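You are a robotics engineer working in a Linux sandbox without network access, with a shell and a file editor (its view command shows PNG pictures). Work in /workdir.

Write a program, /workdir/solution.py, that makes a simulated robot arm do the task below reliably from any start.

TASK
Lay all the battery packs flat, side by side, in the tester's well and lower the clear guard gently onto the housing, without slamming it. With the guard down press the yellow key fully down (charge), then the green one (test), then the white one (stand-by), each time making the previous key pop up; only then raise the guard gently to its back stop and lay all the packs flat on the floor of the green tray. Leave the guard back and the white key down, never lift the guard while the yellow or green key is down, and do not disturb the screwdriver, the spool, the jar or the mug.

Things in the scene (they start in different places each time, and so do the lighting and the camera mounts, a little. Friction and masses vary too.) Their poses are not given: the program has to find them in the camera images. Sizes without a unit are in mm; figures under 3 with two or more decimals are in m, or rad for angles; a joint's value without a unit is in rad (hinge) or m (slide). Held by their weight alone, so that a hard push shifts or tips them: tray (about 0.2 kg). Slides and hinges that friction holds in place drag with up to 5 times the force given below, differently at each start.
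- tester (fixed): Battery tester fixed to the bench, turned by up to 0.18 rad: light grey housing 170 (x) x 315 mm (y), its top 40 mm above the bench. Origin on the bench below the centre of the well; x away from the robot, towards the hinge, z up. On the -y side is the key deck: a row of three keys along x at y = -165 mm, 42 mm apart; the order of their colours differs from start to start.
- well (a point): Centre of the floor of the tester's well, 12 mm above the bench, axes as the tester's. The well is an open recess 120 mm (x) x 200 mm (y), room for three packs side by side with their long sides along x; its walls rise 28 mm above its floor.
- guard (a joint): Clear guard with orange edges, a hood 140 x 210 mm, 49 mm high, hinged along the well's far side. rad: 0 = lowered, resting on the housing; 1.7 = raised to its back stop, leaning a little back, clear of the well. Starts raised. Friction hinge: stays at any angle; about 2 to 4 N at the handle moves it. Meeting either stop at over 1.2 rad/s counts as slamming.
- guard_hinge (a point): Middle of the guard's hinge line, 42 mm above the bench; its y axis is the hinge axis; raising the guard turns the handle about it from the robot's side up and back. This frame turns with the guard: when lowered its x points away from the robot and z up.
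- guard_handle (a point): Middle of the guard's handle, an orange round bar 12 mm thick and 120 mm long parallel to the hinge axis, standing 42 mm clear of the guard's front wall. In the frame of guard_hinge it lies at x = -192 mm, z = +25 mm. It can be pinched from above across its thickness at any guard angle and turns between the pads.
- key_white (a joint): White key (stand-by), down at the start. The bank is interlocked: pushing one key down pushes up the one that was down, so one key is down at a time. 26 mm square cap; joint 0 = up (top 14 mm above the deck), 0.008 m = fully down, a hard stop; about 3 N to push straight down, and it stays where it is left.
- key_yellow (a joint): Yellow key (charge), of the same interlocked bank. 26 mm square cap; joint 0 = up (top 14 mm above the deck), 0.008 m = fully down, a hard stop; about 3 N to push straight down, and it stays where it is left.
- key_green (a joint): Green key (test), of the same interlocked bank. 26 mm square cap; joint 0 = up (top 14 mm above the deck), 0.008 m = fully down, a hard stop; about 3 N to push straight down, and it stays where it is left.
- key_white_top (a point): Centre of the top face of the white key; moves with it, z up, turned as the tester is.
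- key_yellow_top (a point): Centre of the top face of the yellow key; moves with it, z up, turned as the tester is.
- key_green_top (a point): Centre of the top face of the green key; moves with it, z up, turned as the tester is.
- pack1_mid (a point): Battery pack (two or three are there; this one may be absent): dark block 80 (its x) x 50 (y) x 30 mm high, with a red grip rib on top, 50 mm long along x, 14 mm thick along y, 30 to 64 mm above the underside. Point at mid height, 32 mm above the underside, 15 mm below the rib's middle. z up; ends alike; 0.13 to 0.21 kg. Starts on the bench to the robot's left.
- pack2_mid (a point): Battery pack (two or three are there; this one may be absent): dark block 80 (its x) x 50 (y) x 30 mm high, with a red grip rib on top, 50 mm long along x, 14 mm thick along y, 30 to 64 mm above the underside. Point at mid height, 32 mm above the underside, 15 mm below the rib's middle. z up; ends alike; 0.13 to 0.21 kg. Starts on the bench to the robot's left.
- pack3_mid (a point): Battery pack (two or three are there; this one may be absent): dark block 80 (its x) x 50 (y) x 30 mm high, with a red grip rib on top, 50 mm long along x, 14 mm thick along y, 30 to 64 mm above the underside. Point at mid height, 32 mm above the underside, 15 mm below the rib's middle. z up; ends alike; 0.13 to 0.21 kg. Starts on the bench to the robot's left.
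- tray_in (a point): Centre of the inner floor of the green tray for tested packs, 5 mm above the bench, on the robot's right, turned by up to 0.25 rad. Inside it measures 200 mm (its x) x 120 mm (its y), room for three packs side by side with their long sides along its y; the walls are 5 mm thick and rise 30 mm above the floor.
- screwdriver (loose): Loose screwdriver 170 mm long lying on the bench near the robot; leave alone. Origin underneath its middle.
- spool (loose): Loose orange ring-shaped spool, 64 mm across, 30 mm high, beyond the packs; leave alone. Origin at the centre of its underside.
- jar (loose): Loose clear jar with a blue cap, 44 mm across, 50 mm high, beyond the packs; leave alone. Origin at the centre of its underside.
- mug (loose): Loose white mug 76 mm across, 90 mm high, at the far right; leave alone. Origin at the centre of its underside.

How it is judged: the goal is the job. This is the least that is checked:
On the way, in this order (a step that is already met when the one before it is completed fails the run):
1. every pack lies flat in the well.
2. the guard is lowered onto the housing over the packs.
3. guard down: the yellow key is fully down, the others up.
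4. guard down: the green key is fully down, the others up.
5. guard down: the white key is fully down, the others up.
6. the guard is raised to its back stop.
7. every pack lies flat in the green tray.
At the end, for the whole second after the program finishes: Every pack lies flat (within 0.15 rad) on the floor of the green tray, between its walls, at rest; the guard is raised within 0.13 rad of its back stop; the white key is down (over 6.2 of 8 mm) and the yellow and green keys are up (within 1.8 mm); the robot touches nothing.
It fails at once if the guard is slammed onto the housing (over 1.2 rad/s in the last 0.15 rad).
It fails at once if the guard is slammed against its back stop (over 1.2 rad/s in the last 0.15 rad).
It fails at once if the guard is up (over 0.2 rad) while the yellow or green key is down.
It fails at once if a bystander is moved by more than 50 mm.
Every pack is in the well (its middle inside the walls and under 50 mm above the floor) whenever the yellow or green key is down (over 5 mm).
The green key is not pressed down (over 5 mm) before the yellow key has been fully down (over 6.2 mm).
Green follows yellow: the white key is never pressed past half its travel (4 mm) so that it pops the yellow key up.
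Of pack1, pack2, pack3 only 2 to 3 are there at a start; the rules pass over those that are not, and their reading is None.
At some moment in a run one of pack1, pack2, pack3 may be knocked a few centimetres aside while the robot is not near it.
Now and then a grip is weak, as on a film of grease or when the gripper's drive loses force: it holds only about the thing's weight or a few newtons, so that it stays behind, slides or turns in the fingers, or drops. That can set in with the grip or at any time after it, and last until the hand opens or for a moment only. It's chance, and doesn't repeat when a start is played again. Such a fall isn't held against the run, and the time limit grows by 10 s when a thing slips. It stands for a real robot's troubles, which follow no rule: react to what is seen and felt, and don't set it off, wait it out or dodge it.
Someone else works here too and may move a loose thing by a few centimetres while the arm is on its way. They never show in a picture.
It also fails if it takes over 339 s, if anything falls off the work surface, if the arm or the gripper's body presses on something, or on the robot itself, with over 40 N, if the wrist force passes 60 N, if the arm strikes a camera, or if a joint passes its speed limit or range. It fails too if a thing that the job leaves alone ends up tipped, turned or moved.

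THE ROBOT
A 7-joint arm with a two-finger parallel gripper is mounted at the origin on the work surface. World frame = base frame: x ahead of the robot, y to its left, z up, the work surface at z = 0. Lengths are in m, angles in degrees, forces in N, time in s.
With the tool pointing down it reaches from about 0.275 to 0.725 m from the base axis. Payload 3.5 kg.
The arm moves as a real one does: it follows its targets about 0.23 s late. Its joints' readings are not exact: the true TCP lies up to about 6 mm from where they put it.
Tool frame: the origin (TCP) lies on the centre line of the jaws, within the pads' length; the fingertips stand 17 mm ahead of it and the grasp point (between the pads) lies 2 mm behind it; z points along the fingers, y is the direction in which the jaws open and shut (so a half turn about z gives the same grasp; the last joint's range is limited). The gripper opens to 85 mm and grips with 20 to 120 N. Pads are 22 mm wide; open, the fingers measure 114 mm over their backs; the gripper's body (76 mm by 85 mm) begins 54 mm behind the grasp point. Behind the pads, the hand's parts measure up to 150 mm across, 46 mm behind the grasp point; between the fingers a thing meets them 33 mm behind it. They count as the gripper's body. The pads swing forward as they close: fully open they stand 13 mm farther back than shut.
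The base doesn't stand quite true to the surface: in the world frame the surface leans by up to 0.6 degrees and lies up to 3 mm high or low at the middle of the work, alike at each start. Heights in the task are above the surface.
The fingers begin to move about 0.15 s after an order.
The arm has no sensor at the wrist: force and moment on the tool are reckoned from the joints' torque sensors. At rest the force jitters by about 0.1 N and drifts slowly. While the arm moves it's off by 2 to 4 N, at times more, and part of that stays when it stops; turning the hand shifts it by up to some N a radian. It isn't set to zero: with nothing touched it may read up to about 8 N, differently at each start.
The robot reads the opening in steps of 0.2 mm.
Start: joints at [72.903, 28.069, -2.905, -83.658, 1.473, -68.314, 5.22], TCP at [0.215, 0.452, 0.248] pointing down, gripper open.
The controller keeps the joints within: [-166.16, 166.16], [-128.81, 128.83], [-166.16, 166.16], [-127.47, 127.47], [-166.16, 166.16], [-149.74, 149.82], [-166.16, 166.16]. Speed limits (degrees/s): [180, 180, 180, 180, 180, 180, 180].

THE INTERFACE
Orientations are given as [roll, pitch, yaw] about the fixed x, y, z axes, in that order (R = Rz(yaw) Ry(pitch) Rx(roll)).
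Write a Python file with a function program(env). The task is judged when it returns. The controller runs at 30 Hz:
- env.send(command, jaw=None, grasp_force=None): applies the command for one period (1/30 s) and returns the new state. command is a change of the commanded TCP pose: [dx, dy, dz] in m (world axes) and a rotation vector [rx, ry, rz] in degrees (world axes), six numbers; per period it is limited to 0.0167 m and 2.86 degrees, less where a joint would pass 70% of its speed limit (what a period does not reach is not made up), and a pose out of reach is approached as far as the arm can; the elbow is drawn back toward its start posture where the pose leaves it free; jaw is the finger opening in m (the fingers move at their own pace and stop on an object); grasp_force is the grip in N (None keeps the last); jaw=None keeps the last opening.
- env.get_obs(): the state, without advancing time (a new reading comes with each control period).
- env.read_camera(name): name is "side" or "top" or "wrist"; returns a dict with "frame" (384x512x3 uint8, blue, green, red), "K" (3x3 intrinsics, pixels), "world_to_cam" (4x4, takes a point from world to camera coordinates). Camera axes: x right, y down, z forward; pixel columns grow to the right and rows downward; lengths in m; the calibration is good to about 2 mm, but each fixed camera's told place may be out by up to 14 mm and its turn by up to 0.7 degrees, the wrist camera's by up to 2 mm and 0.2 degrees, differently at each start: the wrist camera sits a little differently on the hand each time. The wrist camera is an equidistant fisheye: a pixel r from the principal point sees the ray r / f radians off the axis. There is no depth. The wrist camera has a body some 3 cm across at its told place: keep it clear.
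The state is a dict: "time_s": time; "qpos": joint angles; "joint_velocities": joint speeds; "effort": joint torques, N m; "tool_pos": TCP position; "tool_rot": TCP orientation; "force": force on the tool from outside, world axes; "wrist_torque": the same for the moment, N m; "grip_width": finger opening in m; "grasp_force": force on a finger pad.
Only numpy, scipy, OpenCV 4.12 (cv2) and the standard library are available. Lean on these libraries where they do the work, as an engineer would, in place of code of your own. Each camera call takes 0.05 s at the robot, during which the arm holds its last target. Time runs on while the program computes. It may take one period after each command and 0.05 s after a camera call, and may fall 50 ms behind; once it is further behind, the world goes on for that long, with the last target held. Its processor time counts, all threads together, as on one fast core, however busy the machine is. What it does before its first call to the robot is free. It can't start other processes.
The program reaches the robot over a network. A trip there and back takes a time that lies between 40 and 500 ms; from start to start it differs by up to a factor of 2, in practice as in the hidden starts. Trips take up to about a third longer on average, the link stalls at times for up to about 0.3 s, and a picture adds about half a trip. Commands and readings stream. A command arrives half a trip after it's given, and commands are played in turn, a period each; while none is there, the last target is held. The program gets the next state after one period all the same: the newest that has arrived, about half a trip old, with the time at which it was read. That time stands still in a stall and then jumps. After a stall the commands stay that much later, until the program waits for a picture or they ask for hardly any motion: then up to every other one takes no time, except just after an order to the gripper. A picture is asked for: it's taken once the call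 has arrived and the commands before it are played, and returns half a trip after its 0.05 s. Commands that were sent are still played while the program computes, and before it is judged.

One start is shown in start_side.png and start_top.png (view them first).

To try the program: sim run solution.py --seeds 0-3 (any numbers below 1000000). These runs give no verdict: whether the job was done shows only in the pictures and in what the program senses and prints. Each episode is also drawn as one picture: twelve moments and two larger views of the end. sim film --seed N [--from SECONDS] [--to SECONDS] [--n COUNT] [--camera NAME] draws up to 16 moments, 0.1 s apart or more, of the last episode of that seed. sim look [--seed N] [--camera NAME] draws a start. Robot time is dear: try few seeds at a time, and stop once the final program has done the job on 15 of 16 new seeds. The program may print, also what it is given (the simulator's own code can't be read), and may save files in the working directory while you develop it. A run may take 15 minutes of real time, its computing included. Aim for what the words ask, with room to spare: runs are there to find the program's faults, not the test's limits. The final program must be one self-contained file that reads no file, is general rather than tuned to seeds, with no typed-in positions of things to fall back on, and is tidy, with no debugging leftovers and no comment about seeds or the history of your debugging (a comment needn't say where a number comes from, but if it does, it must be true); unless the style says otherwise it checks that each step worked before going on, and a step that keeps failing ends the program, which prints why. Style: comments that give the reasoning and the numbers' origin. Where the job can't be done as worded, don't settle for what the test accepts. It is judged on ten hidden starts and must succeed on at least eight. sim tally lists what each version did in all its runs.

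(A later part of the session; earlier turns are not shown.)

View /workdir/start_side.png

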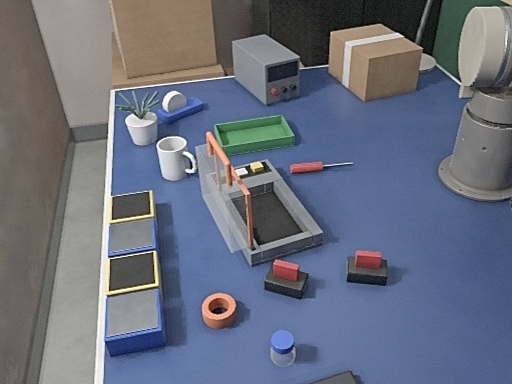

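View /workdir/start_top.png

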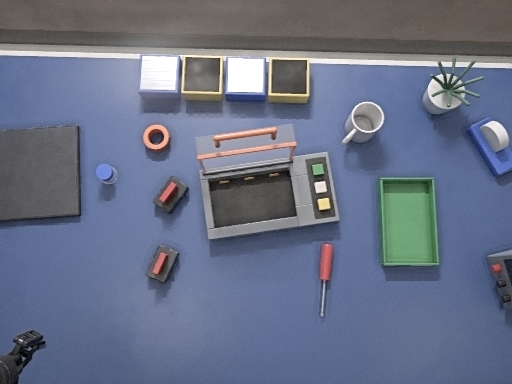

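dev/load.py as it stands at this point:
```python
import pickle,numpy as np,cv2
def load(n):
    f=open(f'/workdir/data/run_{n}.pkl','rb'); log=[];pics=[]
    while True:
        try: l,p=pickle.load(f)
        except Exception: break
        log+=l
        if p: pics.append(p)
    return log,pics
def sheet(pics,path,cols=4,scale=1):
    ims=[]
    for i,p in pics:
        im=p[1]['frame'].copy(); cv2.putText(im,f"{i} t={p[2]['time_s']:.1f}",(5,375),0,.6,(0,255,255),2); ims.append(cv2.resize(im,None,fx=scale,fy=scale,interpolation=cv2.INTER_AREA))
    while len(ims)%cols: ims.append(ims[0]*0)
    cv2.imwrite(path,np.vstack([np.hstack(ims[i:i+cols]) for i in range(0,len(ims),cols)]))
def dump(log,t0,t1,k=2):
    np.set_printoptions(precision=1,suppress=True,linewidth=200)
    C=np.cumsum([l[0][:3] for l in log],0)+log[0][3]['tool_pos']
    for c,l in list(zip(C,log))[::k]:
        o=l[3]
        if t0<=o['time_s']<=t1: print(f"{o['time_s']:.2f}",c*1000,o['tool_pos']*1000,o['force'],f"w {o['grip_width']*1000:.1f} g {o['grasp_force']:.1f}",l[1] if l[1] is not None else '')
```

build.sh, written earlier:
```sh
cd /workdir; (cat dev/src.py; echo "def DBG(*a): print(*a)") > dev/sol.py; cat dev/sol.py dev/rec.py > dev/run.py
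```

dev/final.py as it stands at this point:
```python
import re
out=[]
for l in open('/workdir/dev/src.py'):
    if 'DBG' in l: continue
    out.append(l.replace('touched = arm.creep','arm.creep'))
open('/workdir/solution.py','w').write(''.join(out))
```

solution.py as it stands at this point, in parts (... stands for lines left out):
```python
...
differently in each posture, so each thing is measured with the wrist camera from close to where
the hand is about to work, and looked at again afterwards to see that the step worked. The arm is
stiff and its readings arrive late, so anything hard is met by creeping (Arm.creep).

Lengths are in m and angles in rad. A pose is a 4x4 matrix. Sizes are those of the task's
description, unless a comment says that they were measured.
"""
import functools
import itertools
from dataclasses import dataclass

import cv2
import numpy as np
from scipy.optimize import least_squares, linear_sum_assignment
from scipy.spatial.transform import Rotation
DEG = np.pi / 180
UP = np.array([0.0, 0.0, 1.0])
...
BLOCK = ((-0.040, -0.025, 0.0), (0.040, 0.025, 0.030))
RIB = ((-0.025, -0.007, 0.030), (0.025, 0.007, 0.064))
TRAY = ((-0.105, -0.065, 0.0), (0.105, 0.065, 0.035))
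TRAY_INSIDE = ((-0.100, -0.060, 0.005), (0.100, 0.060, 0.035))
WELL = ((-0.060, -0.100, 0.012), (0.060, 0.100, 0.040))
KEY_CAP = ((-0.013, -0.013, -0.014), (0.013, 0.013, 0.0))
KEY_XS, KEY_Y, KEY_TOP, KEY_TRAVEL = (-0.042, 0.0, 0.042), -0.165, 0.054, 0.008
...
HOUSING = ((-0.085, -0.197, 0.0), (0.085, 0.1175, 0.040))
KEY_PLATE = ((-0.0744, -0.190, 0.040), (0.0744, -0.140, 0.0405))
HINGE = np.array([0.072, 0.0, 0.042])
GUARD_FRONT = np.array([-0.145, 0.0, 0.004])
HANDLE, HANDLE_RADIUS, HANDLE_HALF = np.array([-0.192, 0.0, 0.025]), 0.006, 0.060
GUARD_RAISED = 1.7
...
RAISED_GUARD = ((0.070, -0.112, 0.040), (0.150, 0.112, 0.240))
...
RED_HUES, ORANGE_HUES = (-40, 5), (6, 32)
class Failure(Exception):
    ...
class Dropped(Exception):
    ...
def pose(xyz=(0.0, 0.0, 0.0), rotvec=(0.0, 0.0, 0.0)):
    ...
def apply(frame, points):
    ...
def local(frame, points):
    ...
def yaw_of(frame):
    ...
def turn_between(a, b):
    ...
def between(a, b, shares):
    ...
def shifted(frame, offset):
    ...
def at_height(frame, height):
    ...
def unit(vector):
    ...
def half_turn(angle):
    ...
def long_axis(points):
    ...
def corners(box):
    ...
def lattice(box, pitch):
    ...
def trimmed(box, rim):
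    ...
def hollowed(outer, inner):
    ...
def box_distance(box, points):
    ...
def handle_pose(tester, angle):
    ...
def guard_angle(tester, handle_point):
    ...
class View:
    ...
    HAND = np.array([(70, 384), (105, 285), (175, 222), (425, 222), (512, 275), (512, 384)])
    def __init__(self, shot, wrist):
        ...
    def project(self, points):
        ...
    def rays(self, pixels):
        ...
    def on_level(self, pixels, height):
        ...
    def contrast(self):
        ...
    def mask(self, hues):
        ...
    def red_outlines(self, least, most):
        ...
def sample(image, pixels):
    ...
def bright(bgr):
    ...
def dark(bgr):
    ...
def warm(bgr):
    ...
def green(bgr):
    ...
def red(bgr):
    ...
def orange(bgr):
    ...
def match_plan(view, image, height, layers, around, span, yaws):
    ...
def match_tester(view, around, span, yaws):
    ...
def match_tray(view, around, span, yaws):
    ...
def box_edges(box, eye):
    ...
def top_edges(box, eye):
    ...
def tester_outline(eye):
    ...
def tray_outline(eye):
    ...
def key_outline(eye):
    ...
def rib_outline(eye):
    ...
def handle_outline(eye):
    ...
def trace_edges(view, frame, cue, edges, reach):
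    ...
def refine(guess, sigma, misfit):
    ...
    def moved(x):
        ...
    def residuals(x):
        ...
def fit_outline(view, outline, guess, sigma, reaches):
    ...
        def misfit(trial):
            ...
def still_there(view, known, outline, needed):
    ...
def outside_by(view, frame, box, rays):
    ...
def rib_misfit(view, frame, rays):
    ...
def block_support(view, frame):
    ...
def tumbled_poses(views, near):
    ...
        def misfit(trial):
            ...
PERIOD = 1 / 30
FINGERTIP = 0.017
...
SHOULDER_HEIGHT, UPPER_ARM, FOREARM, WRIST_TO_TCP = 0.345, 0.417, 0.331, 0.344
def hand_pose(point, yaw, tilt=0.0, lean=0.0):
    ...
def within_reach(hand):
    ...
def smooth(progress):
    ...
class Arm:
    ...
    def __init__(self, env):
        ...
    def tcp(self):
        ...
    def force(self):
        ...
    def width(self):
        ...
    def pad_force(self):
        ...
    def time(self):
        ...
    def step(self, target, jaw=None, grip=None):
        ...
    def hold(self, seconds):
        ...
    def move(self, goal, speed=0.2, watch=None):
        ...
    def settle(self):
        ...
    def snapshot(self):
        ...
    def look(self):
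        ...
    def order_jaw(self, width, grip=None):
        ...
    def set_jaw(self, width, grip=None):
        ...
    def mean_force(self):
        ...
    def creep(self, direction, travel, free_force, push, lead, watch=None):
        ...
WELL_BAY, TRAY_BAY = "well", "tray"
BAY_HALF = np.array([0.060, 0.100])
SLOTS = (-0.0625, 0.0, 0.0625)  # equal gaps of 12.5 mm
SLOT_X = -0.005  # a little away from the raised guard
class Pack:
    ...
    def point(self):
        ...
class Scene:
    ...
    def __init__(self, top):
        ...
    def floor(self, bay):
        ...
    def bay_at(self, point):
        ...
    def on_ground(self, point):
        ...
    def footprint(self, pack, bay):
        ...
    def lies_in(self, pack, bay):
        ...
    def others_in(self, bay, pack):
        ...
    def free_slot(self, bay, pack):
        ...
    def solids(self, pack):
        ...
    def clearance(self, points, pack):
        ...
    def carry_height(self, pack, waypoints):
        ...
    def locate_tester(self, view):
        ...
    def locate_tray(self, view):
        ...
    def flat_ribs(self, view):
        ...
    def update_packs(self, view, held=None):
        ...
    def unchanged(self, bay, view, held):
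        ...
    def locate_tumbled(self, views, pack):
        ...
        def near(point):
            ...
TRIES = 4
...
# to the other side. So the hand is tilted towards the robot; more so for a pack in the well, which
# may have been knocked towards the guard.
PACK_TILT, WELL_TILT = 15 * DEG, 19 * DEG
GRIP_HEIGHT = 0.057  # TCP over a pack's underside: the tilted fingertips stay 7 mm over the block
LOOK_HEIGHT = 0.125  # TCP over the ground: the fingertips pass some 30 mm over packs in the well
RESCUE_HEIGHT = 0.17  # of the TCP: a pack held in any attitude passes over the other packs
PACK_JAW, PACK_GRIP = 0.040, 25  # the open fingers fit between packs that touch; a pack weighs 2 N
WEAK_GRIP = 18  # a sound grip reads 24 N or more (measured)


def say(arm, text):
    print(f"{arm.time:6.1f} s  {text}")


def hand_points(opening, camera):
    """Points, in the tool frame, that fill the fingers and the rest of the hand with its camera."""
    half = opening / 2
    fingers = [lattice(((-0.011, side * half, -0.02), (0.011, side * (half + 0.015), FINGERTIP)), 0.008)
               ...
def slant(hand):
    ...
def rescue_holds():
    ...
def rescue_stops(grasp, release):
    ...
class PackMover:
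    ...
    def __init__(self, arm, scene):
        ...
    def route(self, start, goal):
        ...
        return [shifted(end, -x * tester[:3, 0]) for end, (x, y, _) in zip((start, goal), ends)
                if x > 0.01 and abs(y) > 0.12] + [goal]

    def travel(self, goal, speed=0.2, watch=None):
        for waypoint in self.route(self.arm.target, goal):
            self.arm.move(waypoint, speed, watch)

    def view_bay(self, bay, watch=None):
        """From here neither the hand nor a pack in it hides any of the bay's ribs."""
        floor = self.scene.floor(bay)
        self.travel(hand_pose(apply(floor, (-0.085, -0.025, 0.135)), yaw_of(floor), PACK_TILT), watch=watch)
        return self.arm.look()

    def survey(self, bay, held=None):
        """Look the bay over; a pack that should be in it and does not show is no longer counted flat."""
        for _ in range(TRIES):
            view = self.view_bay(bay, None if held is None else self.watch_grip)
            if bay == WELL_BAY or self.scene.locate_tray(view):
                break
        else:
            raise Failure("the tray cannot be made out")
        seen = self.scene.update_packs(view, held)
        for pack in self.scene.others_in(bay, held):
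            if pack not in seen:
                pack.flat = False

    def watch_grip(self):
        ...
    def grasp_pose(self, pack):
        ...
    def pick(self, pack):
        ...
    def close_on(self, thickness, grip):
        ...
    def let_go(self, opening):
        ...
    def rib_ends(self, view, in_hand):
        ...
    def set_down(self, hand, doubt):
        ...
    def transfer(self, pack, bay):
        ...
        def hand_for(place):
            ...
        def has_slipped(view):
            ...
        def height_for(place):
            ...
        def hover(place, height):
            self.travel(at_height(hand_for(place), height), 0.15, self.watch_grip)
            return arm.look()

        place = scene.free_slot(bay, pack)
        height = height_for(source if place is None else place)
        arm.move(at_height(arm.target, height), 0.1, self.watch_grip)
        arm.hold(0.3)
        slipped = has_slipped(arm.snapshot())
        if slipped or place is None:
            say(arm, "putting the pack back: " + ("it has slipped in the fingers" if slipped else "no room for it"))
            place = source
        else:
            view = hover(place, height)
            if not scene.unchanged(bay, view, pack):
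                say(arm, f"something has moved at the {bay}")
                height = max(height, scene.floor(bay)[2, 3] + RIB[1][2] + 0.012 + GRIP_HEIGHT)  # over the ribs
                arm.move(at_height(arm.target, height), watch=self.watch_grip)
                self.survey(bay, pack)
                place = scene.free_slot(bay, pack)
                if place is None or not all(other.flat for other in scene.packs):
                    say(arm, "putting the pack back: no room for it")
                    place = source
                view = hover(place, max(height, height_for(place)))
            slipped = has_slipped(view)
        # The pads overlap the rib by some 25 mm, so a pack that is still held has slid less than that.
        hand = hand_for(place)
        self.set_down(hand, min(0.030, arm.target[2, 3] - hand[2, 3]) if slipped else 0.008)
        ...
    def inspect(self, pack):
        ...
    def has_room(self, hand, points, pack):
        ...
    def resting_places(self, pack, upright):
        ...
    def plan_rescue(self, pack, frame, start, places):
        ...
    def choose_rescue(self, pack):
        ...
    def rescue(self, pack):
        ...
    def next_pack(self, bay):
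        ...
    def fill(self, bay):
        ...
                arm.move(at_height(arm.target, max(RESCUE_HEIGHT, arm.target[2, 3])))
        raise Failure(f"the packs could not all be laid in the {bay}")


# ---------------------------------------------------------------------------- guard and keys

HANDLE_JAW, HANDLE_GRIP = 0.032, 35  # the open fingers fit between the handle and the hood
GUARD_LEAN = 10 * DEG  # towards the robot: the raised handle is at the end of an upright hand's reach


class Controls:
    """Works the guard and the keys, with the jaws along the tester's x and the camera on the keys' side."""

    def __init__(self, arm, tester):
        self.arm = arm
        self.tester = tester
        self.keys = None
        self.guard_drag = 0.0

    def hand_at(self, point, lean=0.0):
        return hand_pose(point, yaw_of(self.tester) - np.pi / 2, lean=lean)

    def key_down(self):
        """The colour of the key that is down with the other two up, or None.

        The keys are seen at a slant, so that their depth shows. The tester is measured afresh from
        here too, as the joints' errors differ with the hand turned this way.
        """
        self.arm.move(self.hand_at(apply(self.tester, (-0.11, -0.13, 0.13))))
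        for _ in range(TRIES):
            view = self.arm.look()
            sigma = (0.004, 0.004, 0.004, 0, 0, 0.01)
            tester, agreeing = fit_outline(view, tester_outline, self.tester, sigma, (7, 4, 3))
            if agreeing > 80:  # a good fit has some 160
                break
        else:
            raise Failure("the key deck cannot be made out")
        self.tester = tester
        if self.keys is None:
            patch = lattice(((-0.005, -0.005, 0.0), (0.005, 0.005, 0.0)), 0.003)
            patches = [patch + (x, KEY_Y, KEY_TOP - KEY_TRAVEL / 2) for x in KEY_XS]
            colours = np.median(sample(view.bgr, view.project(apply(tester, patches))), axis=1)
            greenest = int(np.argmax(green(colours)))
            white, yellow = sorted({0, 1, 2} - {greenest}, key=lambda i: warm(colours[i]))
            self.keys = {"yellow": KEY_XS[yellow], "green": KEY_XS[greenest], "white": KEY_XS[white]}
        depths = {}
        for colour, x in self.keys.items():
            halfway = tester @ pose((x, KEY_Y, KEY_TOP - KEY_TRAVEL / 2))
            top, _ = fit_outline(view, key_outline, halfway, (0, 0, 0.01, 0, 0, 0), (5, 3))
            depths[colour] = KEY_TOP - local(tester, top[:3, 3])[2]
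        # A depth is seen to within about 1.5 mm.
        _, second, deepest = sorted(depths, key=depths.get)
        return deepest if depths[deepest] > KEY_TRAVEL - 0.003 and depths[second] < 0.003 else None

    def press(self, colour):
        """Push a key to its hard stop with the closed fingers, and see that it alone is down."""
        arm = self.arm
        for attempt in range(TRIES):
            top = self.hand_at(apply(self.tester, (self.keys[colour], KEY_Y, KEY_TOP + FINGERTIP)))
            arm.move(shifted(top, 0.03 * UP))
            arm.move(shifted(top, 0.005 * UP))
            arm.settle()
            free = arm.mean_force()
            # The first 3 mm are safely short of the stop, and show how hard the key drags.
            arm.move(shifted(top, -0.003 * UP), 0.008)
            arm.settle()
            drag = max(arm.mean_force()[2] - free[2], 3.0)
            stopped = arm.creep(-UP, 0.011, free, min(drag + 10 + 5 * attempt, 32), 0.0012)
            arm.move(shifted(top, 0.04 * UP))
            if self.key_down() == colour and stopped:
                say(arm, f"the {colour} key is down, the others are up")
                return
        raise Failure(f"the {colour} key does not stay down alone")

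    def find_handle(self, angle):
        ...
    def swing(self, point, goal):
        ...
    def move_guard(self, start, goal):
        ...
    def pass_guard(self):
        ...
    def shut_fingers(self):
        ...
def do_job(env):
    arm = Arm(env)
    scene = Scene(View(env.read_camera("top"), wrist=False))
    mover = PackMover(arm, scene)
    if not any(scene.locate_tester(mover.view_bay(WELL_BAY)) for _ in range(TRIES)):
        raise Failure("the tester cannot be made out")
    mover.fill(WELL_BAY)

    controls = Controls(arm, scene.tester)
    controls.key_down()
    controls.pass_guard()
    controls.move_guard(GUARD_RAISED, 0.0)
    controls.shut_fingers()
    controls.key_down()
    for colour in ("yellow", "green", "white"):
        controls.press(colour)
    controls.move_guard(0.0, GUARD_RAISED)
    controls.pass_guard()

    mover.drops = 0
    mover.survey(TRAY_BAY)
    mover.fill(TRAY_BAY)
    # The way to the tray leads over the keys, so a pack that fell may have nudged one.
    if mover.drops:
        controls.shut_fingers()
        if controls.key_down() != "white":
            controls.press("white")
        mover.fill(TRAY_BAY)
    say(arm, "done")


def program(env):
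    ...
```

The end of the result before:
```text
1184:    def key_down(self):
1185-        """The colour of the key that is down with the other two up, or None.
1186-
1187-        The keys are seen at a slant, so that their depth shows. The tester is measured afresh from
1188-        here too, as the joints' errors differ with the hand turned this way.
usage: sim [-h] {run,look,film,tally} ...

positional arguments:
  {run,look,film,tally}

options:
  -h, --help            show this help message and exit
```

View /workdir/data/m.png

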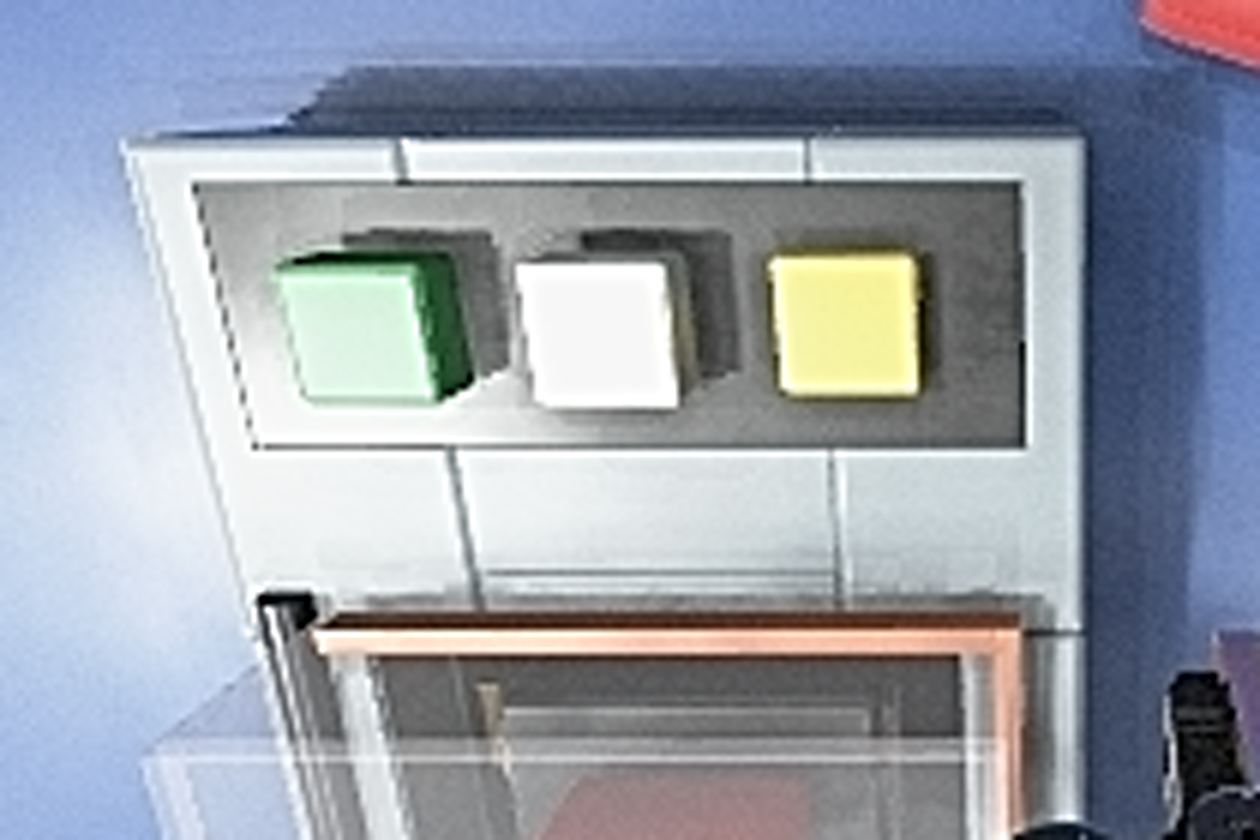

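```bash
cd /workdir && cat > dev/pk_body.py <<'E'

def do_job(env):
    arm = Arm(env)
    scene = Scene(View(env.read_camera("top"), wrist=False))
    mover = PackMover(arm, scene)
    scene.locate_tester(mover.view_bay(WELL_BAY))
    c = Controls(arm, scene.tester)
    c.shut_fingers()
    print(c.key_down())
    for spot in ((-0.11,-0.07,0.12),(-0.16,-0.15,0.10),(-0.09,-0.19,0.12)):
        arm.move(c.hand_at(apply(c.tester, spot))); arm.look()
E
cat dev/sol.py dev/pk_body.py dev/rec.py > dev/pk.py; time sim run dev/pk.py --seeds 209
```

```text
seed 209: ran (14.13 s, 0.12 s of it while the program computed)
  peaks (forces smoothed over 0.04 s; joint_speed as a share of its limit): {'wrist_N': 1.01, 'joint_speed': 0.27}
  printed:
    REC /workdir/data/run_2636.pkl
       resync [1.3 0.2 4.2] [  23.   33.  -19. -104.   11.  -30.    8.]
    tester [5.89e+02 2.43e+01 1.00e-01] [-0.02 -0.04 -8.98] 0.69 333
    deck [-0.4 -2.   0.4] 126
    {'yellow': -0.042, 'green': 0.042, 'white': 0.0} [-0.02  0.    0.14] [ 0.2   0.   -0.01]
    keys {'yellow': 0.0, 'green': 1.7, 'white': 8.0}
    white
seed 209 drawn, picture: /workdir/pics/film_79_209.png
1 run

real	0m40.827s
user	0m0.054s
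sys	0m0.017s
```

```bash
cd /workdir && cat > dev/t9.py <<'E'
import sys; sys.path.insert(0,'/workdir/dev')
from load import *
import sol as S
S.DBG=lambda *a:None
log,pics=load(2636)
sc=S.Scene(S.View(pics[0][1],False)); sc.locate_tester(S.View(pics[1][1],True))
shots=[p[1] for p in pics[2:]]
film=dict(shots[0]); film['frame']=cv2.resize(cv2.imread('pics/film_78_209.png')[675:,:600],(512,384),interpolation=cv2.INTER_AREA)
tiles=[]
for sh in shots+[film]:
    v=S.View(sh,True)
    t,n=S.fit_outline(v,S.tester_outline,sc.tester,(0.004,0.004,0.004,0,0,0.01),(7,4,3))
    im=cv2.resize(sh['frame'],None,fx=5,fy=5,interpolation=cv2.INTER_CUBIC); r=[]
    for x in S.KEY_XS:
        half=t@S.pose((x,S.KEY_Y,S.KEY_TOP-.004))
        top,k=S.fit_outline(v,S.key_outline,half,(0,0,.01,0,0,0),(5,3))
        r.append(f"{(S.KEY_TOP-S.local(t,top[:3,3])[2])*1000:.1f}({k})")
        pts,px,_=S.trace_edges(v,half,S.bright,S.key_outline(S.local(half,v.eye))[0][1],5)
        for q in px: cv2.circle(im,tuple(int(a) for a in q*5+2),2,(0,0,255),-1)
        for q in v.project(S.apply(top,pts)): cv2.circle(im,tuple(int(a) for a in q*5+2),2,(255,0,0),-1)
    print(n,np.round((t-sc.tester)[:3,3]*1000,1),r, np.round(S.local(t,v.eye),3))
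    c=(v.project(S.apply(t,(0,S.KEY_Y,.05)))*5).astype(int)
    tiles.append(cv2.getRectSubPix(im,(760,340),tuple(float(a) for a in c)))
tiles.append(tiles[0]*0)
cv2.imwrite('data/m.png',np.vstack([np.hstack(tiles[i:i+2]) for i in (0,2,4)]))
E
python3 dev/t9.py
```

View /workdir/data/m.png

```text
333 [0.1 0.  0.1] ['0.0(18)', '7.5(12)', '0.7(12)'] [-0.037 -0.014  0.294]
126 [-0.3 -2.   0.5] ['0.1(12)', '8.0(12)', '1.7(10)'] [-0.085 -0.21   0.255]
263 [-0.4 -1.4  0.7] ['0.4(17)', '8.1(16)', '0.9(18)'] [-0.084 -0.154  0.245]
172 [-1.5 -2.1  1.2] ['0.7(10)', '8.2(10)', '1.1(12)'] [-0.134 -0.232  0.225]
74 [-0.4 -2.4 -0.1] ['4.0(0)', '8.4(3)', '0.8(12)'] [-0.065 -0.272  0.245]
57 [  5.9   3.1 -14.6] ['4.0(0)', '4.0(0)', '4.0(0)'] [-0.043 -0.018  0.309]
```

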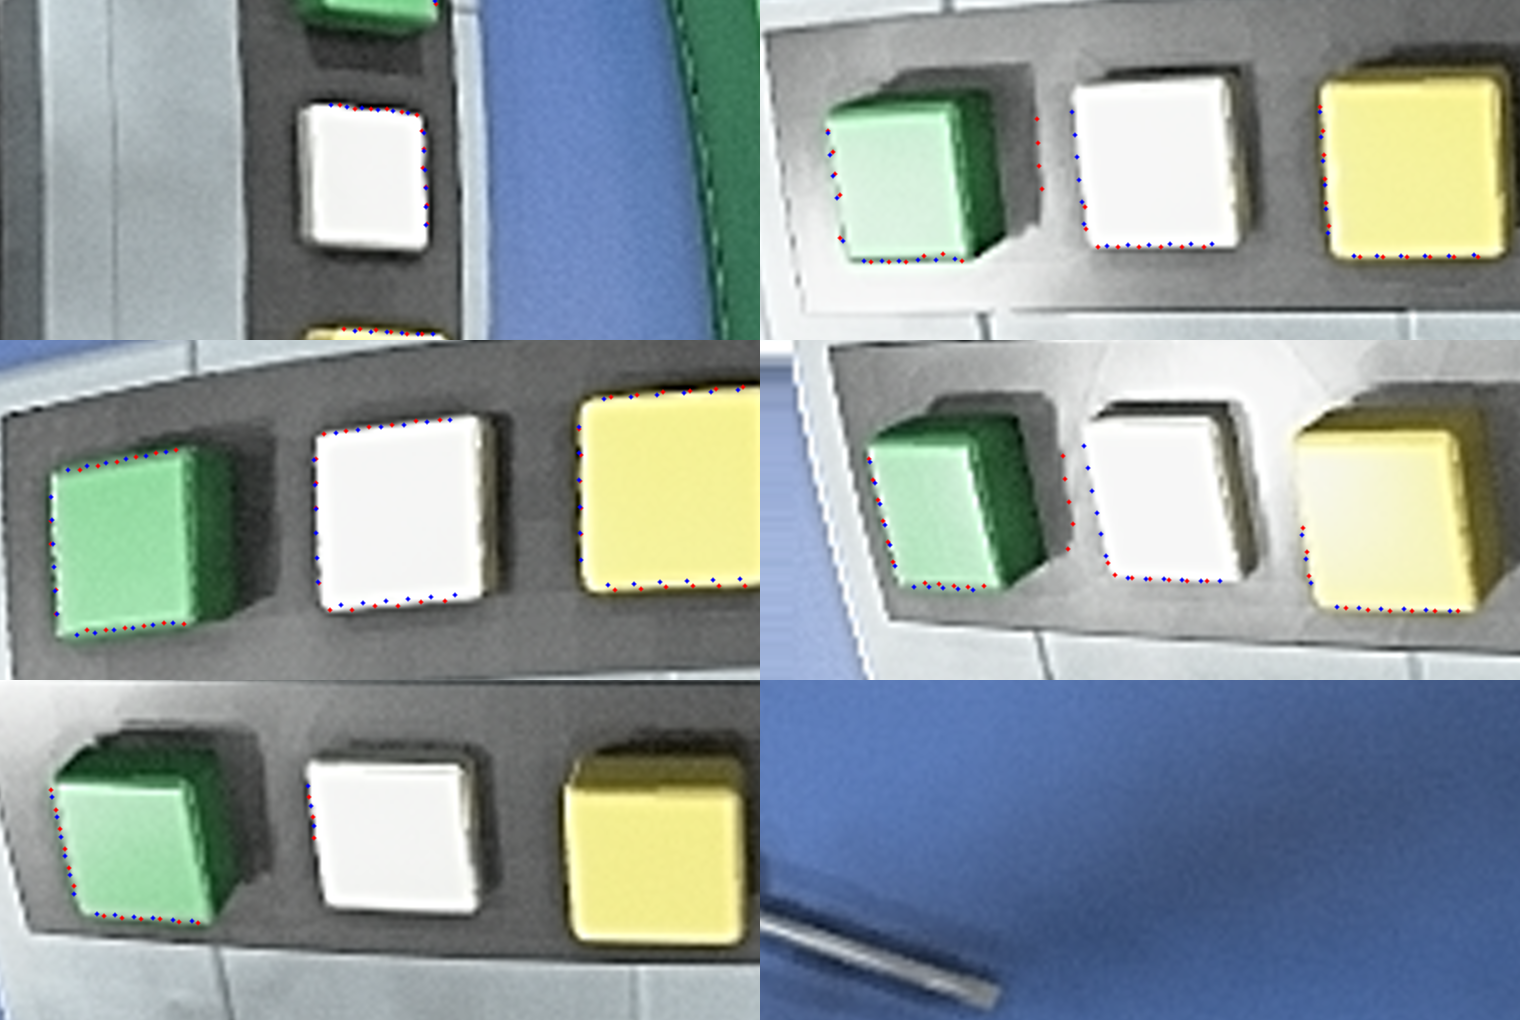

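```bash
cd /workdir && python3 - <<'E'
s=open('dev/src.py').read()
def rep(a,b,n=1):
    global s
    assert s.count(a)==n,(a,s.count(a))
    s=s.replace(a,b)
a=s[s.index('    def key_down(self):'):s.index('    def press(self, colour):')]
b='''    def key_places(self, view):
        """The x of each colour's key, or None if glare leaves the colours in doubt."""
        patch = lattice(((-0.005, -0.005, 0.0), (0.005, 0.005, 0.0)), 0.003)
        patches = [patch + (x, KEY_Y, KEY_TOP - KEY_TRAVEL / 2) for x in KEY_XS]
        colours = np.median(sample(view.bgr, view.project(apply(self.tester, patches))), axis=1)
        greens, warmths = green(colours), warm(colours)
        greenest = int(np.argmax(greens))
        white, yellow = sorted({0, 1, 2} - {greenest}, key=lambda i: warmths[i])
        DBG(f"colours {greens.round(2)} {warmths.round(2)}")
        # Without glare, green stands out from white by about 0.5 and yellow by about 0.25 (measured).
        if greens[greenest] - greens[white] < 0.1 or warmths[yellow] - warmths[white] < 0.08:
            return None
        return {"yellow": KEY_XS[yellow], "green": KEY_XS[greenest], "white": KEY_XS[white]}

    def read_keys(self, view):
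        """The colour of the key that the view shows to be down with the other two up, or None.

        The tester is measured afresh too, as the joints' errors differ with the hand turned this way.
        """
        sigma = (0.004, 0.004, 0.004, 0, 0, 0.01)
        tester, agreeing = fit_outline(view, tester_outline, self.tester, sigma, (7, 4, 3))
        DBG(f"deck {np.round((tester[:3,3]-self.tester[:3,3])*1000,1)} {agreeing}")
        if agreeing < 80:  # a good fit has 160 or more
            return None
        self.tester = tester
        self.keys = self.keys or self.key_places(view)
        if self.keys is None:
            return None
        depths = {}
        for colour, x in self.keys.items():
            # Starting halfway, a key whose edges don't show counts as neither up nor down.
            halfway = tester @ pose((x, KEY_Y, KEY_TOP - KEY_TRAVEL / 2))
            top, _ = fit_outline(view, key_outline, halfway, (0, 0, 0.01, 0, 0, 0), (5, 3))
            depths[colour] = KEY_TOP - local(tester, top[:3, 3])[2]
        DBG(f"keys { {k: round(float(v)*1000,1) for k,v in depths.items()} }")
        # A depth is seen to within about 1.5 mm.
        _, second, deepest = sorted(depths, key=depths.get)
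        return deepest if depths[deepest] > KEY_TRAVEL - 0.003 and depths[second] < 0.003 else None

    def sees_down(self, colour):
        """Whether a look shows this key alone down; the viewpoint that last served is tried first."""
        for _ in KEY_VIEWPOINTS:
            self.arm.move(self.hand_at(apply(self.tester, self.viewpoints[0])))
            if self.read_keys(self.arm.look()) == colour:
                return True
            self.viewpoints.rotate(-1)
        return False

    def expect_stand_by(self):
        if not self.sees_down("white"):
            raise Failure("the keys cannot be made out, or the white one is not down")

'''
s=s.replace(a,b)
rep("import functools\n","import collections\nimport functools\n")
rep('''        self.keys = None
''','''        self.keys = None
        self.viewpoints = collections.deque(KEY_VIEWPOINTS)
''')
rep('''is at the end of an upright hand's reach
''','''is at the end of an upright hand's reach
# Places of the TCP, in the tester's frame, from which the keys are seen at a slant that shows their
# depth. The directions differ by some 20 degrees, so that one glare does not spoil them all.
KEY_VIEWPOINTS = ((-0.11, -0.13, 0.13), (-0.11, -0.04, 0.125), (-0.19, -0.08, 0.125))
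''')
rep("            if self.key_down() == colour and stopped:","            if stopped and self.sees_down(colour):")
rep('''    controls.key_down()
    controls.pass_guard()''','''    controls.expect_stand_by()
    controls.pass_guard()''')
rep('''    controls.key_down()
    for colour''','''    controls.expect_stand_by()
    for colour''')
rep('''        if controls.key_down() != "white":''','''        if not controls.sees_down("white"):''')
# varied viewpoints for the bays
rep('''    def view_bay(self, bay, watch=None):
        """From here neither the hand nor a pack in it hides any of the bay's ribs."""
        floor = self.scene.floor(bay)
        self.travel(hand_pose(apply(floor, (-0.085, -0.025, 0.135)), yaw_of(floor), PACK_TILT), watch=watch)
''','''    def view_bay(self, bay, viewpoint, watch=None):
        floor = self.scene.floor(bay)
        self.travel(hand_pose(apply(floor, viewpoint), yaw_of(floor), PACK_TILT), watch=watch)
''')
rep('''        for _ in range(TRIES):
            view = self.view_bay(bay, None if held is None else self.watch_grip)
''','''        for viewpoint in BAY_VIEWPOINTS:
            view = self.view_bay(bay, viewpoint, None if held is None else self.watch_grip)
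''')
rep("scene.locate_tester(mover.view_bay(WELL_BAY)) for _ in range(TRIES))","scene.locate_tester(mover.view_bay(WELL_BAY, viewpoint)) for viewpoint in BAY_VIEWPOINTS)")
rep('''WEAK_GRIP = 18  # a sound grip reads 24 N or more (measured)
''','''WEAK_GRIP = 18  # a sound grip reads 24 N or more (measured)
# Places of the TCP, in a bay's frame, from which neither the hand nor a pack in it hides the bay's
# ribs. A look that fails is repeated from the next place, as glare moves with the camera.
BAY_VIEWPOINTS = ((-0.085, -0.025, 0.135), (-0.085, 0.025, 0.135), (-0.085, -0.075, 0.135), (-0.125, -0.025, 0.15))
''')
rep('''            slipped = has_slipped(view)
        # The pads''','''            slipped = has_slipped(view)
            if slipped:
                say(arm, "the pack may have slid in the fingers: setting it down slowly")
        # The pads''')
open('dev/src.py','w').write(s)
E
sh dev/build.sh
cat > dev/pk_body.py <<'E'

def do_job(env):
    arm = Arm(env)
    scene = Scene(View(env.read_camera("top"), wrist=False))
    mover = PackMover(arm, scene)
    for vp in BAY_VIEWPOINTS[::-1]: scene.locate_tester(mover.view_bay(WELL_BAY, vp))
    c = Controls(arm, scene.tester)
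    c.expect_stand_by(); c.pass_guard(); c.move_guard(GUARD_RAISED, 0.0); c.shut_fingers(); c.expect_stand_by()
    for colour in ("yellow", "green", "white"):
        c.press(colour)
        for vp in KEY_VIEWPOINTS:
            arm.move(c.hand_at(apply(c.tester, vp))); print('  VIEW', vp, c.read_keys(arm.look()))
    for vp in BAY_VIEWPOINTS: scene.locate_tray(mover.view_bay(TRAY_BAY, vp))
E
cat dev/sol.py dev/pk_body.py dev/rec.py > dev/pk.py; time sim run dev/pk.py --seeds 209,203 | cut -c1-160
```

```text
seed 209: ran (105.05 s, 0.15 s of it while the program computed)
  peaks (forces smoothed over 0.04 s; joint_speed as a share of its limit): {'wrist_N': 30.11, 'joint_speed': 0.28}
  printed:
    REC /workdir/data/run_2636.pkl
       resync [1.3 0.2 4.2] [  28.   29.  -22. -109.   11.  -30.   10.]
    tester [588.7  24.6   0.7] [ 0.07 -0.25 -8.84] 0.68 442
    tester [5.889e+02 2.390e+01 5.000e-01] [ 0.04 -0.07 -8.93] 0.70 342
    tester [589.7  24.7  -1.3] [-0.39  0.14 -9.3 ] 0.69 321
    tester [ 5.89e+02  2.45e+01 -1.00e-01] [-0.01 -0.04 -8.98] 0.70 331
    deck [-0.2 -2.2  0.6] 128
    colours [-0.05  0.01  0.19] [ 0.23  0.   -0.02]
    keys {'yellow': 0.4, 'green': 1.9, 'white': 8.2}
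    handle scan 1.62 0.88 [-2.   0.2  0.3] 84 angle 1.610
    handle grip 0.0105 [-2.   0.5 -0.1]
    swing drag 9.7 peak 14.6 give [1.38240654 0.        ] True 0.005
    handle scan 0.01 1.00 [-0.7  1.8 -2. ] 74 angle -0.001
      37.0 s  the guard is down
    deck [ 0.  -0.2  0.8] 133
    keys {'yellow': 0.6, 'green': 2.3, 'white': 8.3}
    press drag 3.0 True depth 10.6
    deck [ 0.   0.2 -0.5] 131
    keys {'yellow': 8.2, 'green': 3.4, 'white': 0.9}
    deck [-0.1  0.9 -0.2] 262
    keys {'yellow': 8.3, 'green': 1.3, 'white': 1.2}
      51.7 s  the yellow key is down, the others are up
    deck [ 0.4 -1.1  0.3] 135
    keys {'yellow': 8.2, 'green': 2.8, 'white': 0.7}
      VIEW (-0.11, -0.13, 0.13) yellow
    deck [-0.4  1.1 -0.4] 262
    keys {'yellow': 8.1, 'green': 1.3, 'white': 0.6}
      VIEW (-0.11, -0.04, 0.125) yellow
    deck [-2.2  0.4  3.1] 228
    keys {'yellow': 8.7, 'green': 1.9, 'white': 1.5}
      VIEW (-0.19, -0.08, 0.125) yellow
    press drag 3.0 True depth 13.0
    deck [ 2.3 -0.4 -3. ] 224
    keys {'yellow': 0.4, 'green': 8.8, 'white': 0.8}
      74.0 s  the green key is down, the others are up
    deck [-0.2 -0.9  0.3] 124
    keys {'yellow': 0.8, 'green': 10.9, 'white': 0.7}
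      VIEW (-0.11, -0.13, 0.13) green
    deck [ 0.1  0.9 -0.2] 263
    keys {'yellow': 0.6, 'green': 8.7, 'white': 1.3}
      VIEW (-0.11, -0.04, 0.125) green
    deck [-2.2  0.4  3. ] 228
    keys {'yellow': 1.4, 'green': 9.5, 'white': 1.5}
      VIEW (-0.19, -0.08, 0.125) green
    press drag 3.0 True depth 13.1
    deck [ 2.3 -0.4 -3. ] 221
    keys {'yellow': 0.6, 'green': 1.2, 'white': 8.7}
      92.2 s  the white key is down, the others are up
    deck [-0.1 -1.   0.2] 124
    keys {'yellow': 1.0, 'green': 2.3, 'white': 8.4}
      VIEW (-0.11, -0.13, 0.13) white
    deck [ 0.1  0.8 -0.3] 264
    keys {'yellow': 0.3, 'green': 1.2, 'white': 8.2}
      VIEW (-0.11, -0.04, 0.125) white
    deck [-2.3  0.5  3. ] 226
    keys {'yellow': 1.3, 'green': 2.0, 'white': 8.9}
      VIEW (-0.19, -0.08, 0.125) white
    tray [ 537.2 -337.9   -0.7] [-0.03 -0.01  0.16] 0.95 166
    tray [ 537.4 -337.6   -0.8] [-0.03 -0.06  0.25] 0.94 168
    tray [ 537.1 -337.8    0. ] [-0.01 -0.02  0.06] 0.95 157
    tray [ 537.6 -338.3   -1.4] [-0.01 -0.02 -0.01] 0.96 181
seed 203: ran (99.31 s, 0.14 s of it while the program computed)
  peaks (forces smoothed over 0.04 s; joint_speed as a share of its limit): {'wrist_N': 25.7, 'joint_speed': 0.29}; upsets: ['pack3 knocked at 13.8 s']
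  printed:
    REC /workdir/data/run_68262.pkl
       resync [1.3 0.2 4.2] [  32.   28.  -22. -110.   11.  -29.   10.]
    tester [587.   21.7  -2.2] [ 0.11 -0.32 -5.78] 0.69 366
    tester [586.9  20.5  -2.4] [-0.02 -0.3  -5.87] 0.74 370
    tester [586.9  21.7  -2.7] [ 0.11 -0.23 -5.83] 0.69 368
    tester [586.9  21.2  -2.5] [ 0.09 -0.34 -5.79] 0.72 368
    deck [ 0.6 -0.5 -0.6] 179
    colours [-0.02  0.54  0.  ] [ 0.25 -0.06 -0.  ]
    keys {'yellow': 0.9, 'green': 0.8, 'white': 7.7}
    handle scan 1.67 1.00 [-1.8  0.4  1.1] 79 angle 1.660
    handle grip 0.0106 [-1.7  0.8  0.5]
    swing drag 7.5 peak 13.3 give [0.88987231 0.        ] True 0.015
    handle scan 0.04 0.96 [-1.5  1.2 -5.9] 76 angle 0.009
      35.0 s  the guard is down
    deck [-0.  -0.   0.1] 153
    keys {'yellow': 0.6, 'green': 0.5, 'white': 7.6}
    press drag 3.5 True depth 5.7
    deck [-0.2  0.1  0. ] 152
    keys {'yellow': 8.3, 'green': 0.6, 'white': 0.1}
      48.0 s  the yellow key is down, the others are up
    deck [-0.  -0.1 -0. ] 153
    keys {'yellow': 8.1, 'green': 0.6, 'white': 0.1}
      VIEW (-0.11, -0.13, 0.13) yellow
    deck [-0.2  0.5 -0.1] 245
    keys {'yellow': 8.5, 'green': 0.8, 'white': 0.1}
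      VIEW (-0.11, -0.04, 0.125) yellow
    deck [0.1 0.  7.1] 183
    keys {'yellow': 12.1, 'green': 4.8, 'white': 4.5}
      VIEW (-0.19, -0.08, 0.125) None
    press drag 3.0 True depth 12.9
    deck [ 0.5 -0.5 -7.1] 130
    keys {'yellow': 0.7, 'green': 8.4, 'white': 0.1}
      64.8 s  the green key is down, the others are up
    deck [-0.5 -0.   0.4] 152
    keys {'yellow': 0.4, 'green': 8.4, 'white': 0.2}
      VIEW (-0.11, -0.13, 0.13) green
    deck [-0.1  0.5 -0.4] 244
    keys {'yellow': 0.7, 'green': 8.3, 'white': 0.2}
      VIEW (-0.11, -0.04, 0.125) green
    deck [-0.1  0.1  7.3] 177
    keys {'yellow': 4.3, 'green': -0.7, 'white': 4.8}
      VIEW (-0.19, -0.08, 0.125) None
    press drag 3.0 True depth 13.3
    deck [ 0.8 -0.5 -7.4] 130
    keys {'yellow': 0.6, 'green': 0.7, 'white': 7.6}
      87.6 s  the white key is down, the others are up
    deck [-0.4  0.   0.4] 150
    keys {'yellow': 0.5, 'green': 0.8, 'white': 7.8}
      VIEW (-0.11, -0.13, 0.13) white
    deck [-0.2  0.4 -0.4] 243
    keys {'yellow': 0.9, 'green': 0.8, 'white': 7.5}
      VIEW (-0.11, -0.04, 0.125) white
    deck [-0.1  0.1  7.3] 178
    keys {'yellow': 4.5, 'green': 4.9, 'white': 6.6}
      VIEW (-0.19, -0.08, 0.125) None
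    tray [ 517.9 -343.7   -3.3] [-0.05 -0.05  5.9 ] 0.92 163
    tray [ 517.9 -343.9   -4.2] [-0.08 -0.07  5.81] 0.90 146
    tray [ 517.6 -344.1   -2.6] [-0.01 -0.04  5.94] 0.92 168
    tray [ 518.1 -344.6   -4.2] [-0.01 -0.03  5.91] 0.91 181
seed 203 drawn, picture: /workdir/pics/film_81_203.png
seed 209 drawn, picture: /workdir/pics/film_81_209.png
2 run

real	5m33.087s
user	0m0.059s
sys	0m0.027s
```

```bash
cd /workdir && python3 - <<'E'
import sys; sys.path.insert(0,'/workdir/dev')
from load import *
import sol as S
l,p=load(2636)
sel=[(i,q) for i,q in enumerate(p) if 52<q[2]['time_s']<60]
sheet(sel[:3],'data/m.png',3)
# where would the key plate project from further +y ?
sc=S.Scene(S.View(p[0][1],False)); S.DBG=lambda *a:None; sc.locate_tester(S.View(p[2][1],True))
v=S.View(sel[1][1][1],True)
for dy in (0,0.03,0.05):
    print(dy, v.project(S.apply(sc.tester,[(x,y-dy,0.04) for x in (-.085,.085) for y in (-.197,-.165)])).round())
E
```

View /workdir/data/m.png

```text
0 [[256.  -5.]
 [256.  37.]
 [ 49.  25.]
 [ 48.  62.]]
0.03 [[256. -41.]
 [256.  -2.]
 [ 51.  -7.]
 [ 49.  28.]]
0.05 [[256. -63.]
 [256. -27.]
 [ 53. -28.]
 [ 50.   6.]]
```

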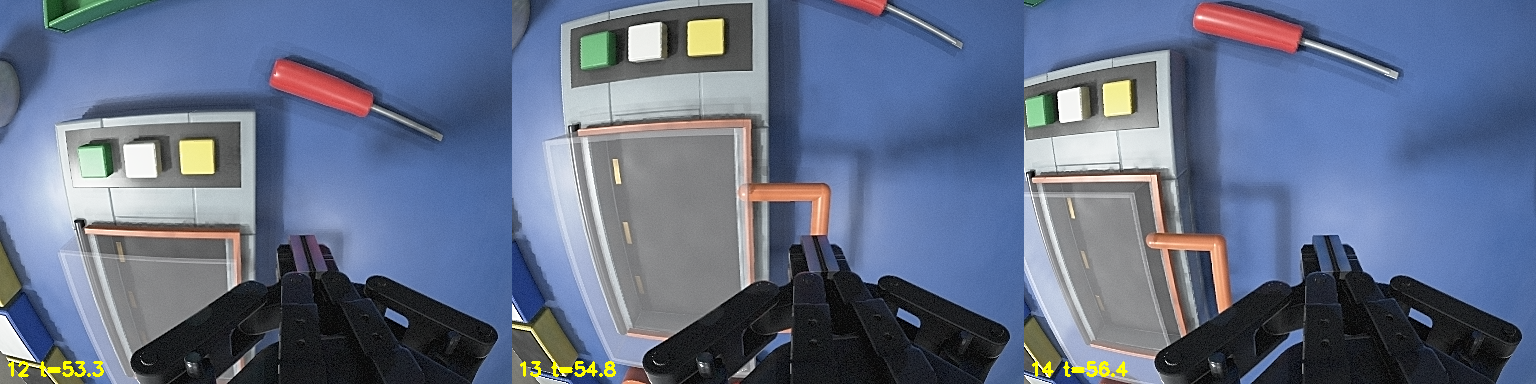

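```bash
cd /workdir && python3 - <<'E'
s=open('dev/src.py').read()
def rep(a,b,n=1):
    global s
    assert s.count(a)==n,(a,s.count(a))
    s=s.replace(a,b)
rep('''# depth. The directions differ by some 20 degrees, so that one glare does not spoil them all.
KEY_VIEWPOINTS = ((-0.11, -0.13, 0.13), (-0.11, -0.04, 0.125), (-0.19, -0.08, 0.125))
''','''# depth. The directions span some 25 degrees, so that one glare does not spoil them all.
KEY_VIEWPOINTS = ((-0.11, -0.13, 0.13), (-0.11, -0.045, 0.125), (-0.11, -0.09, 0.125))
''')
a=s[s.index('    def key_places(self, view):'):s.index('    def sees_down(self, colour):')]
b='''    def read_keys(self, view):
        """The colour of the key that the view shows to be down with the other two up, or None.

        The tester is measured afresh too, as the joints' errors differ with the hand turned this way.
        """
        sigma = (0.004, 0.004, 0.004, 0, 0, 0.01)
        tester, agreeing = fit_outline(view, tester_outline, self.tester, sigma, (7, 4, 3))
        DBG(f"deck {np.round((tester[:3,3]-self.tester[:3,3])*1000,1)} {agreeing}")
        keys = self.keys or key_places(view, tester)
        if keys is None or agreeing < 80:  # a good fit has 120 or more
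            return None
        depths = {}
        for colour, x in keys.items():
            # Starting halfway, a key whose edges don't show counts as neither up nor down.
            halfway = tester @ pose((x, KEY_Y, KEY_TOP - KEY_TRAVEL / 2))
            top, _ = fit_outline(view, key_outline, halfway, (0, 0, 0.01, 0, 0, 0), (5, 3))
            depths[colour] = KEY_TOP - local(tester, top[:3, 3])[2]
        DBG(f"keys { {k: round(float(v)*1000,1) for k,v in depths.items()} }")
        # Without glare, a depth is seen to within about 1.5 mm.
        _, second, deepest = sorted(depths, key=depths.get)
        if depths[deepest] < KEY_TRAVEL - 0.003 or depths[second] > 0.003:
            return None
        self.tester, self.keys = tester, keys
        return deepest

'''
s=s.replace(a,b)
rep('''class Controls:
''','''def key_places(view, tester):
    """The x of each colour's key, or None if glare leaves the colours in doubt."""
    patch = lattice(((-0.005, -0.005, 0.0), (0.005, 0.005, 0.0)), 0.003)
    patches = [patch + (x, KEY_Y, KEY_TOP - KEY_TRAVEL / 2) for x in KEY_XS]
    colours = np.median(sample(view.bgr, view.project(apply(tester, patches))), axis=1)
    greens, warmths = green(colours), warm(colours)
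    greenest = int(np.argmax(greens))
    white, yellow = sorted({0, 1, 2} - {greenest}, key=lambda i: warmths[i])
    DBG(f"colours {greens.round(2)} {warmths.round(2)}")
    # Without glare, green stands out from white by about 0.5 and yellow by about 0.25 (measured).
    if greens[greenest] - greens[white] < 0.1 or warmths[yellow] - warmths[white] < 0.08:
        return None
    return {"yellow": KEY_XS[yellow], "green": KEY_XS[greenest], "white": KEY_XS[white]}


class Controls:
''')
rep('''    if not any(scene.locate_tester(mover.view_bay(WELL_BAY, viewpoint)) for viewpoint in BAY_VIEWPOINTS):
''','''    if not any(scene.locate_tester(mover.view_bay(WELL_BAY, viewpoint)) for viewpoint in BAY_VIEWPOINTS):
''')
open('dev/src.py','w').write(s)
E
python3 dev/final.py; sh dev/build.sh; python3 -m py_compile solution.py; awk 'length>120{print FNR}' solution.py; grep -n "key_down\|TRIES" solution.py
cat > dev/t10.py <<'E'
import sys; sys.path.insert(0,'/workdir/dev'); sys.path.insert(0,'/workdir')
from load import *
import solution as S
from scipy.spatial.transform import Rotation
for rid in (2636,68262,2705,87790,65660):
    log,pics=load(rid)
    sc=S.Scene(S.View(pics[0][1],False)); sc.locate_tester(S.View(pics[2][1],True))
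    c=S.Controls(None,sc.tester); r=[]
    for p in pics[3:]:
        q=S.local(sc.tester,p[2]['tool_pos'])
        if abs(q[0]+.11)<.006 and -.14<q[1]<-.03 and abs(q[2]-.128)<.008: r.append(c.read_keys(S.View(p[1],True)))
    print(rid,c.keys,r)
E
python3 dev/t10.py; sed -n '/^def do_job/,$p' solution.py
```

```text
798:TRIES = 4
1147:        for _ in range(len(self.scene.packs) + 3 * TRIES):
1246:        for attempt in range(TRIES):
1270:        for _ in range(TRIES):
1335:        for _ in range(TRIES):
2636 {'yellow': -0.042, 'green': 0.042, 'white': 0.0} ['white', 'white', None, 'yellow', 'yellow', 'yellow', 'green', 'green', 'green', 'white', 'white', 'white']
68262 {'yellow': -0.042, 'green': 0.0, 'white': 0.042} ['white', 'white', 'yellow', 'yellow', 'yellow', 'green', 'green', 'white', 'white']
2705 {'yellow': -0.042, 'green': 0.042, 'white': 0.0} ['white', 'white', 'yellow', 'green', 'white', 'white']
87790 {'yellow': 0.0, 'green': -0.042, 'white': 0.042} ['white', 'white', 'yellow', 'green', 'white']
65660 {'yellow': 0.042, 'green': -0.042, 'white': 0.0} ['white', 'white', 'yellow', 'green', 'white']
def do_job(env):
    arm = Arm(env)
    scene = Scene(View(env.read_camera("top"), wrist=False))
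    mover = PackMover(arm, scene)
    if not any(scene.locate_tester(mover.view_bay(WELL_BAY, viewpoint)) for viewpoint in BAY_VIEWPOINTS):
        raise Failure("the tester cannot be made out")
    mover.fill(WELL_BAY)

    controls = Controls(arm, scene.tester)
    controls.expect_stand_by()
    controls.pass_guard()
    controls.move_guard(GUARD_RAISED, 0.0)
    controls.shut_fingers()
    controls.expect_stand_by()
    for colour in ("yellow", "green", "white"):
        controls.press(colour)
    controls.move_guard(0.0, GUARD_RAISED)
    controls.pass_guard()

    mover.drops = 0
    mover.survey(TRAY_BAY)
    mover.fill(TRAY_BAY)
    # The way to the tray leads over the keys, so a pack that fell may have nudged one.
    if mover.drops:
        controls.shut_fingers()
        if not controls.sees_down("white"):
            controls.press("white")
        mover.fill(TRAY_BAY)
    say(arm, "done")


def program(env):
    try:
        do_job(env)
    except Failure as failure:
        print(f"Stopped: {failure}")
```

```bash
cd /workdir && sed -i 's/            if stopped and self.sees_down(colour):/            if self.sees_down(colour) and stopped:/' dev/src.py && python3 dev/final.py && sim film --seed 208 --from 133 --to 156 --n 16 --camera wrist
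```

```text
picture: /workdir/pics/part_1_208.png
```

View /workdir/pics/part_1_208.png

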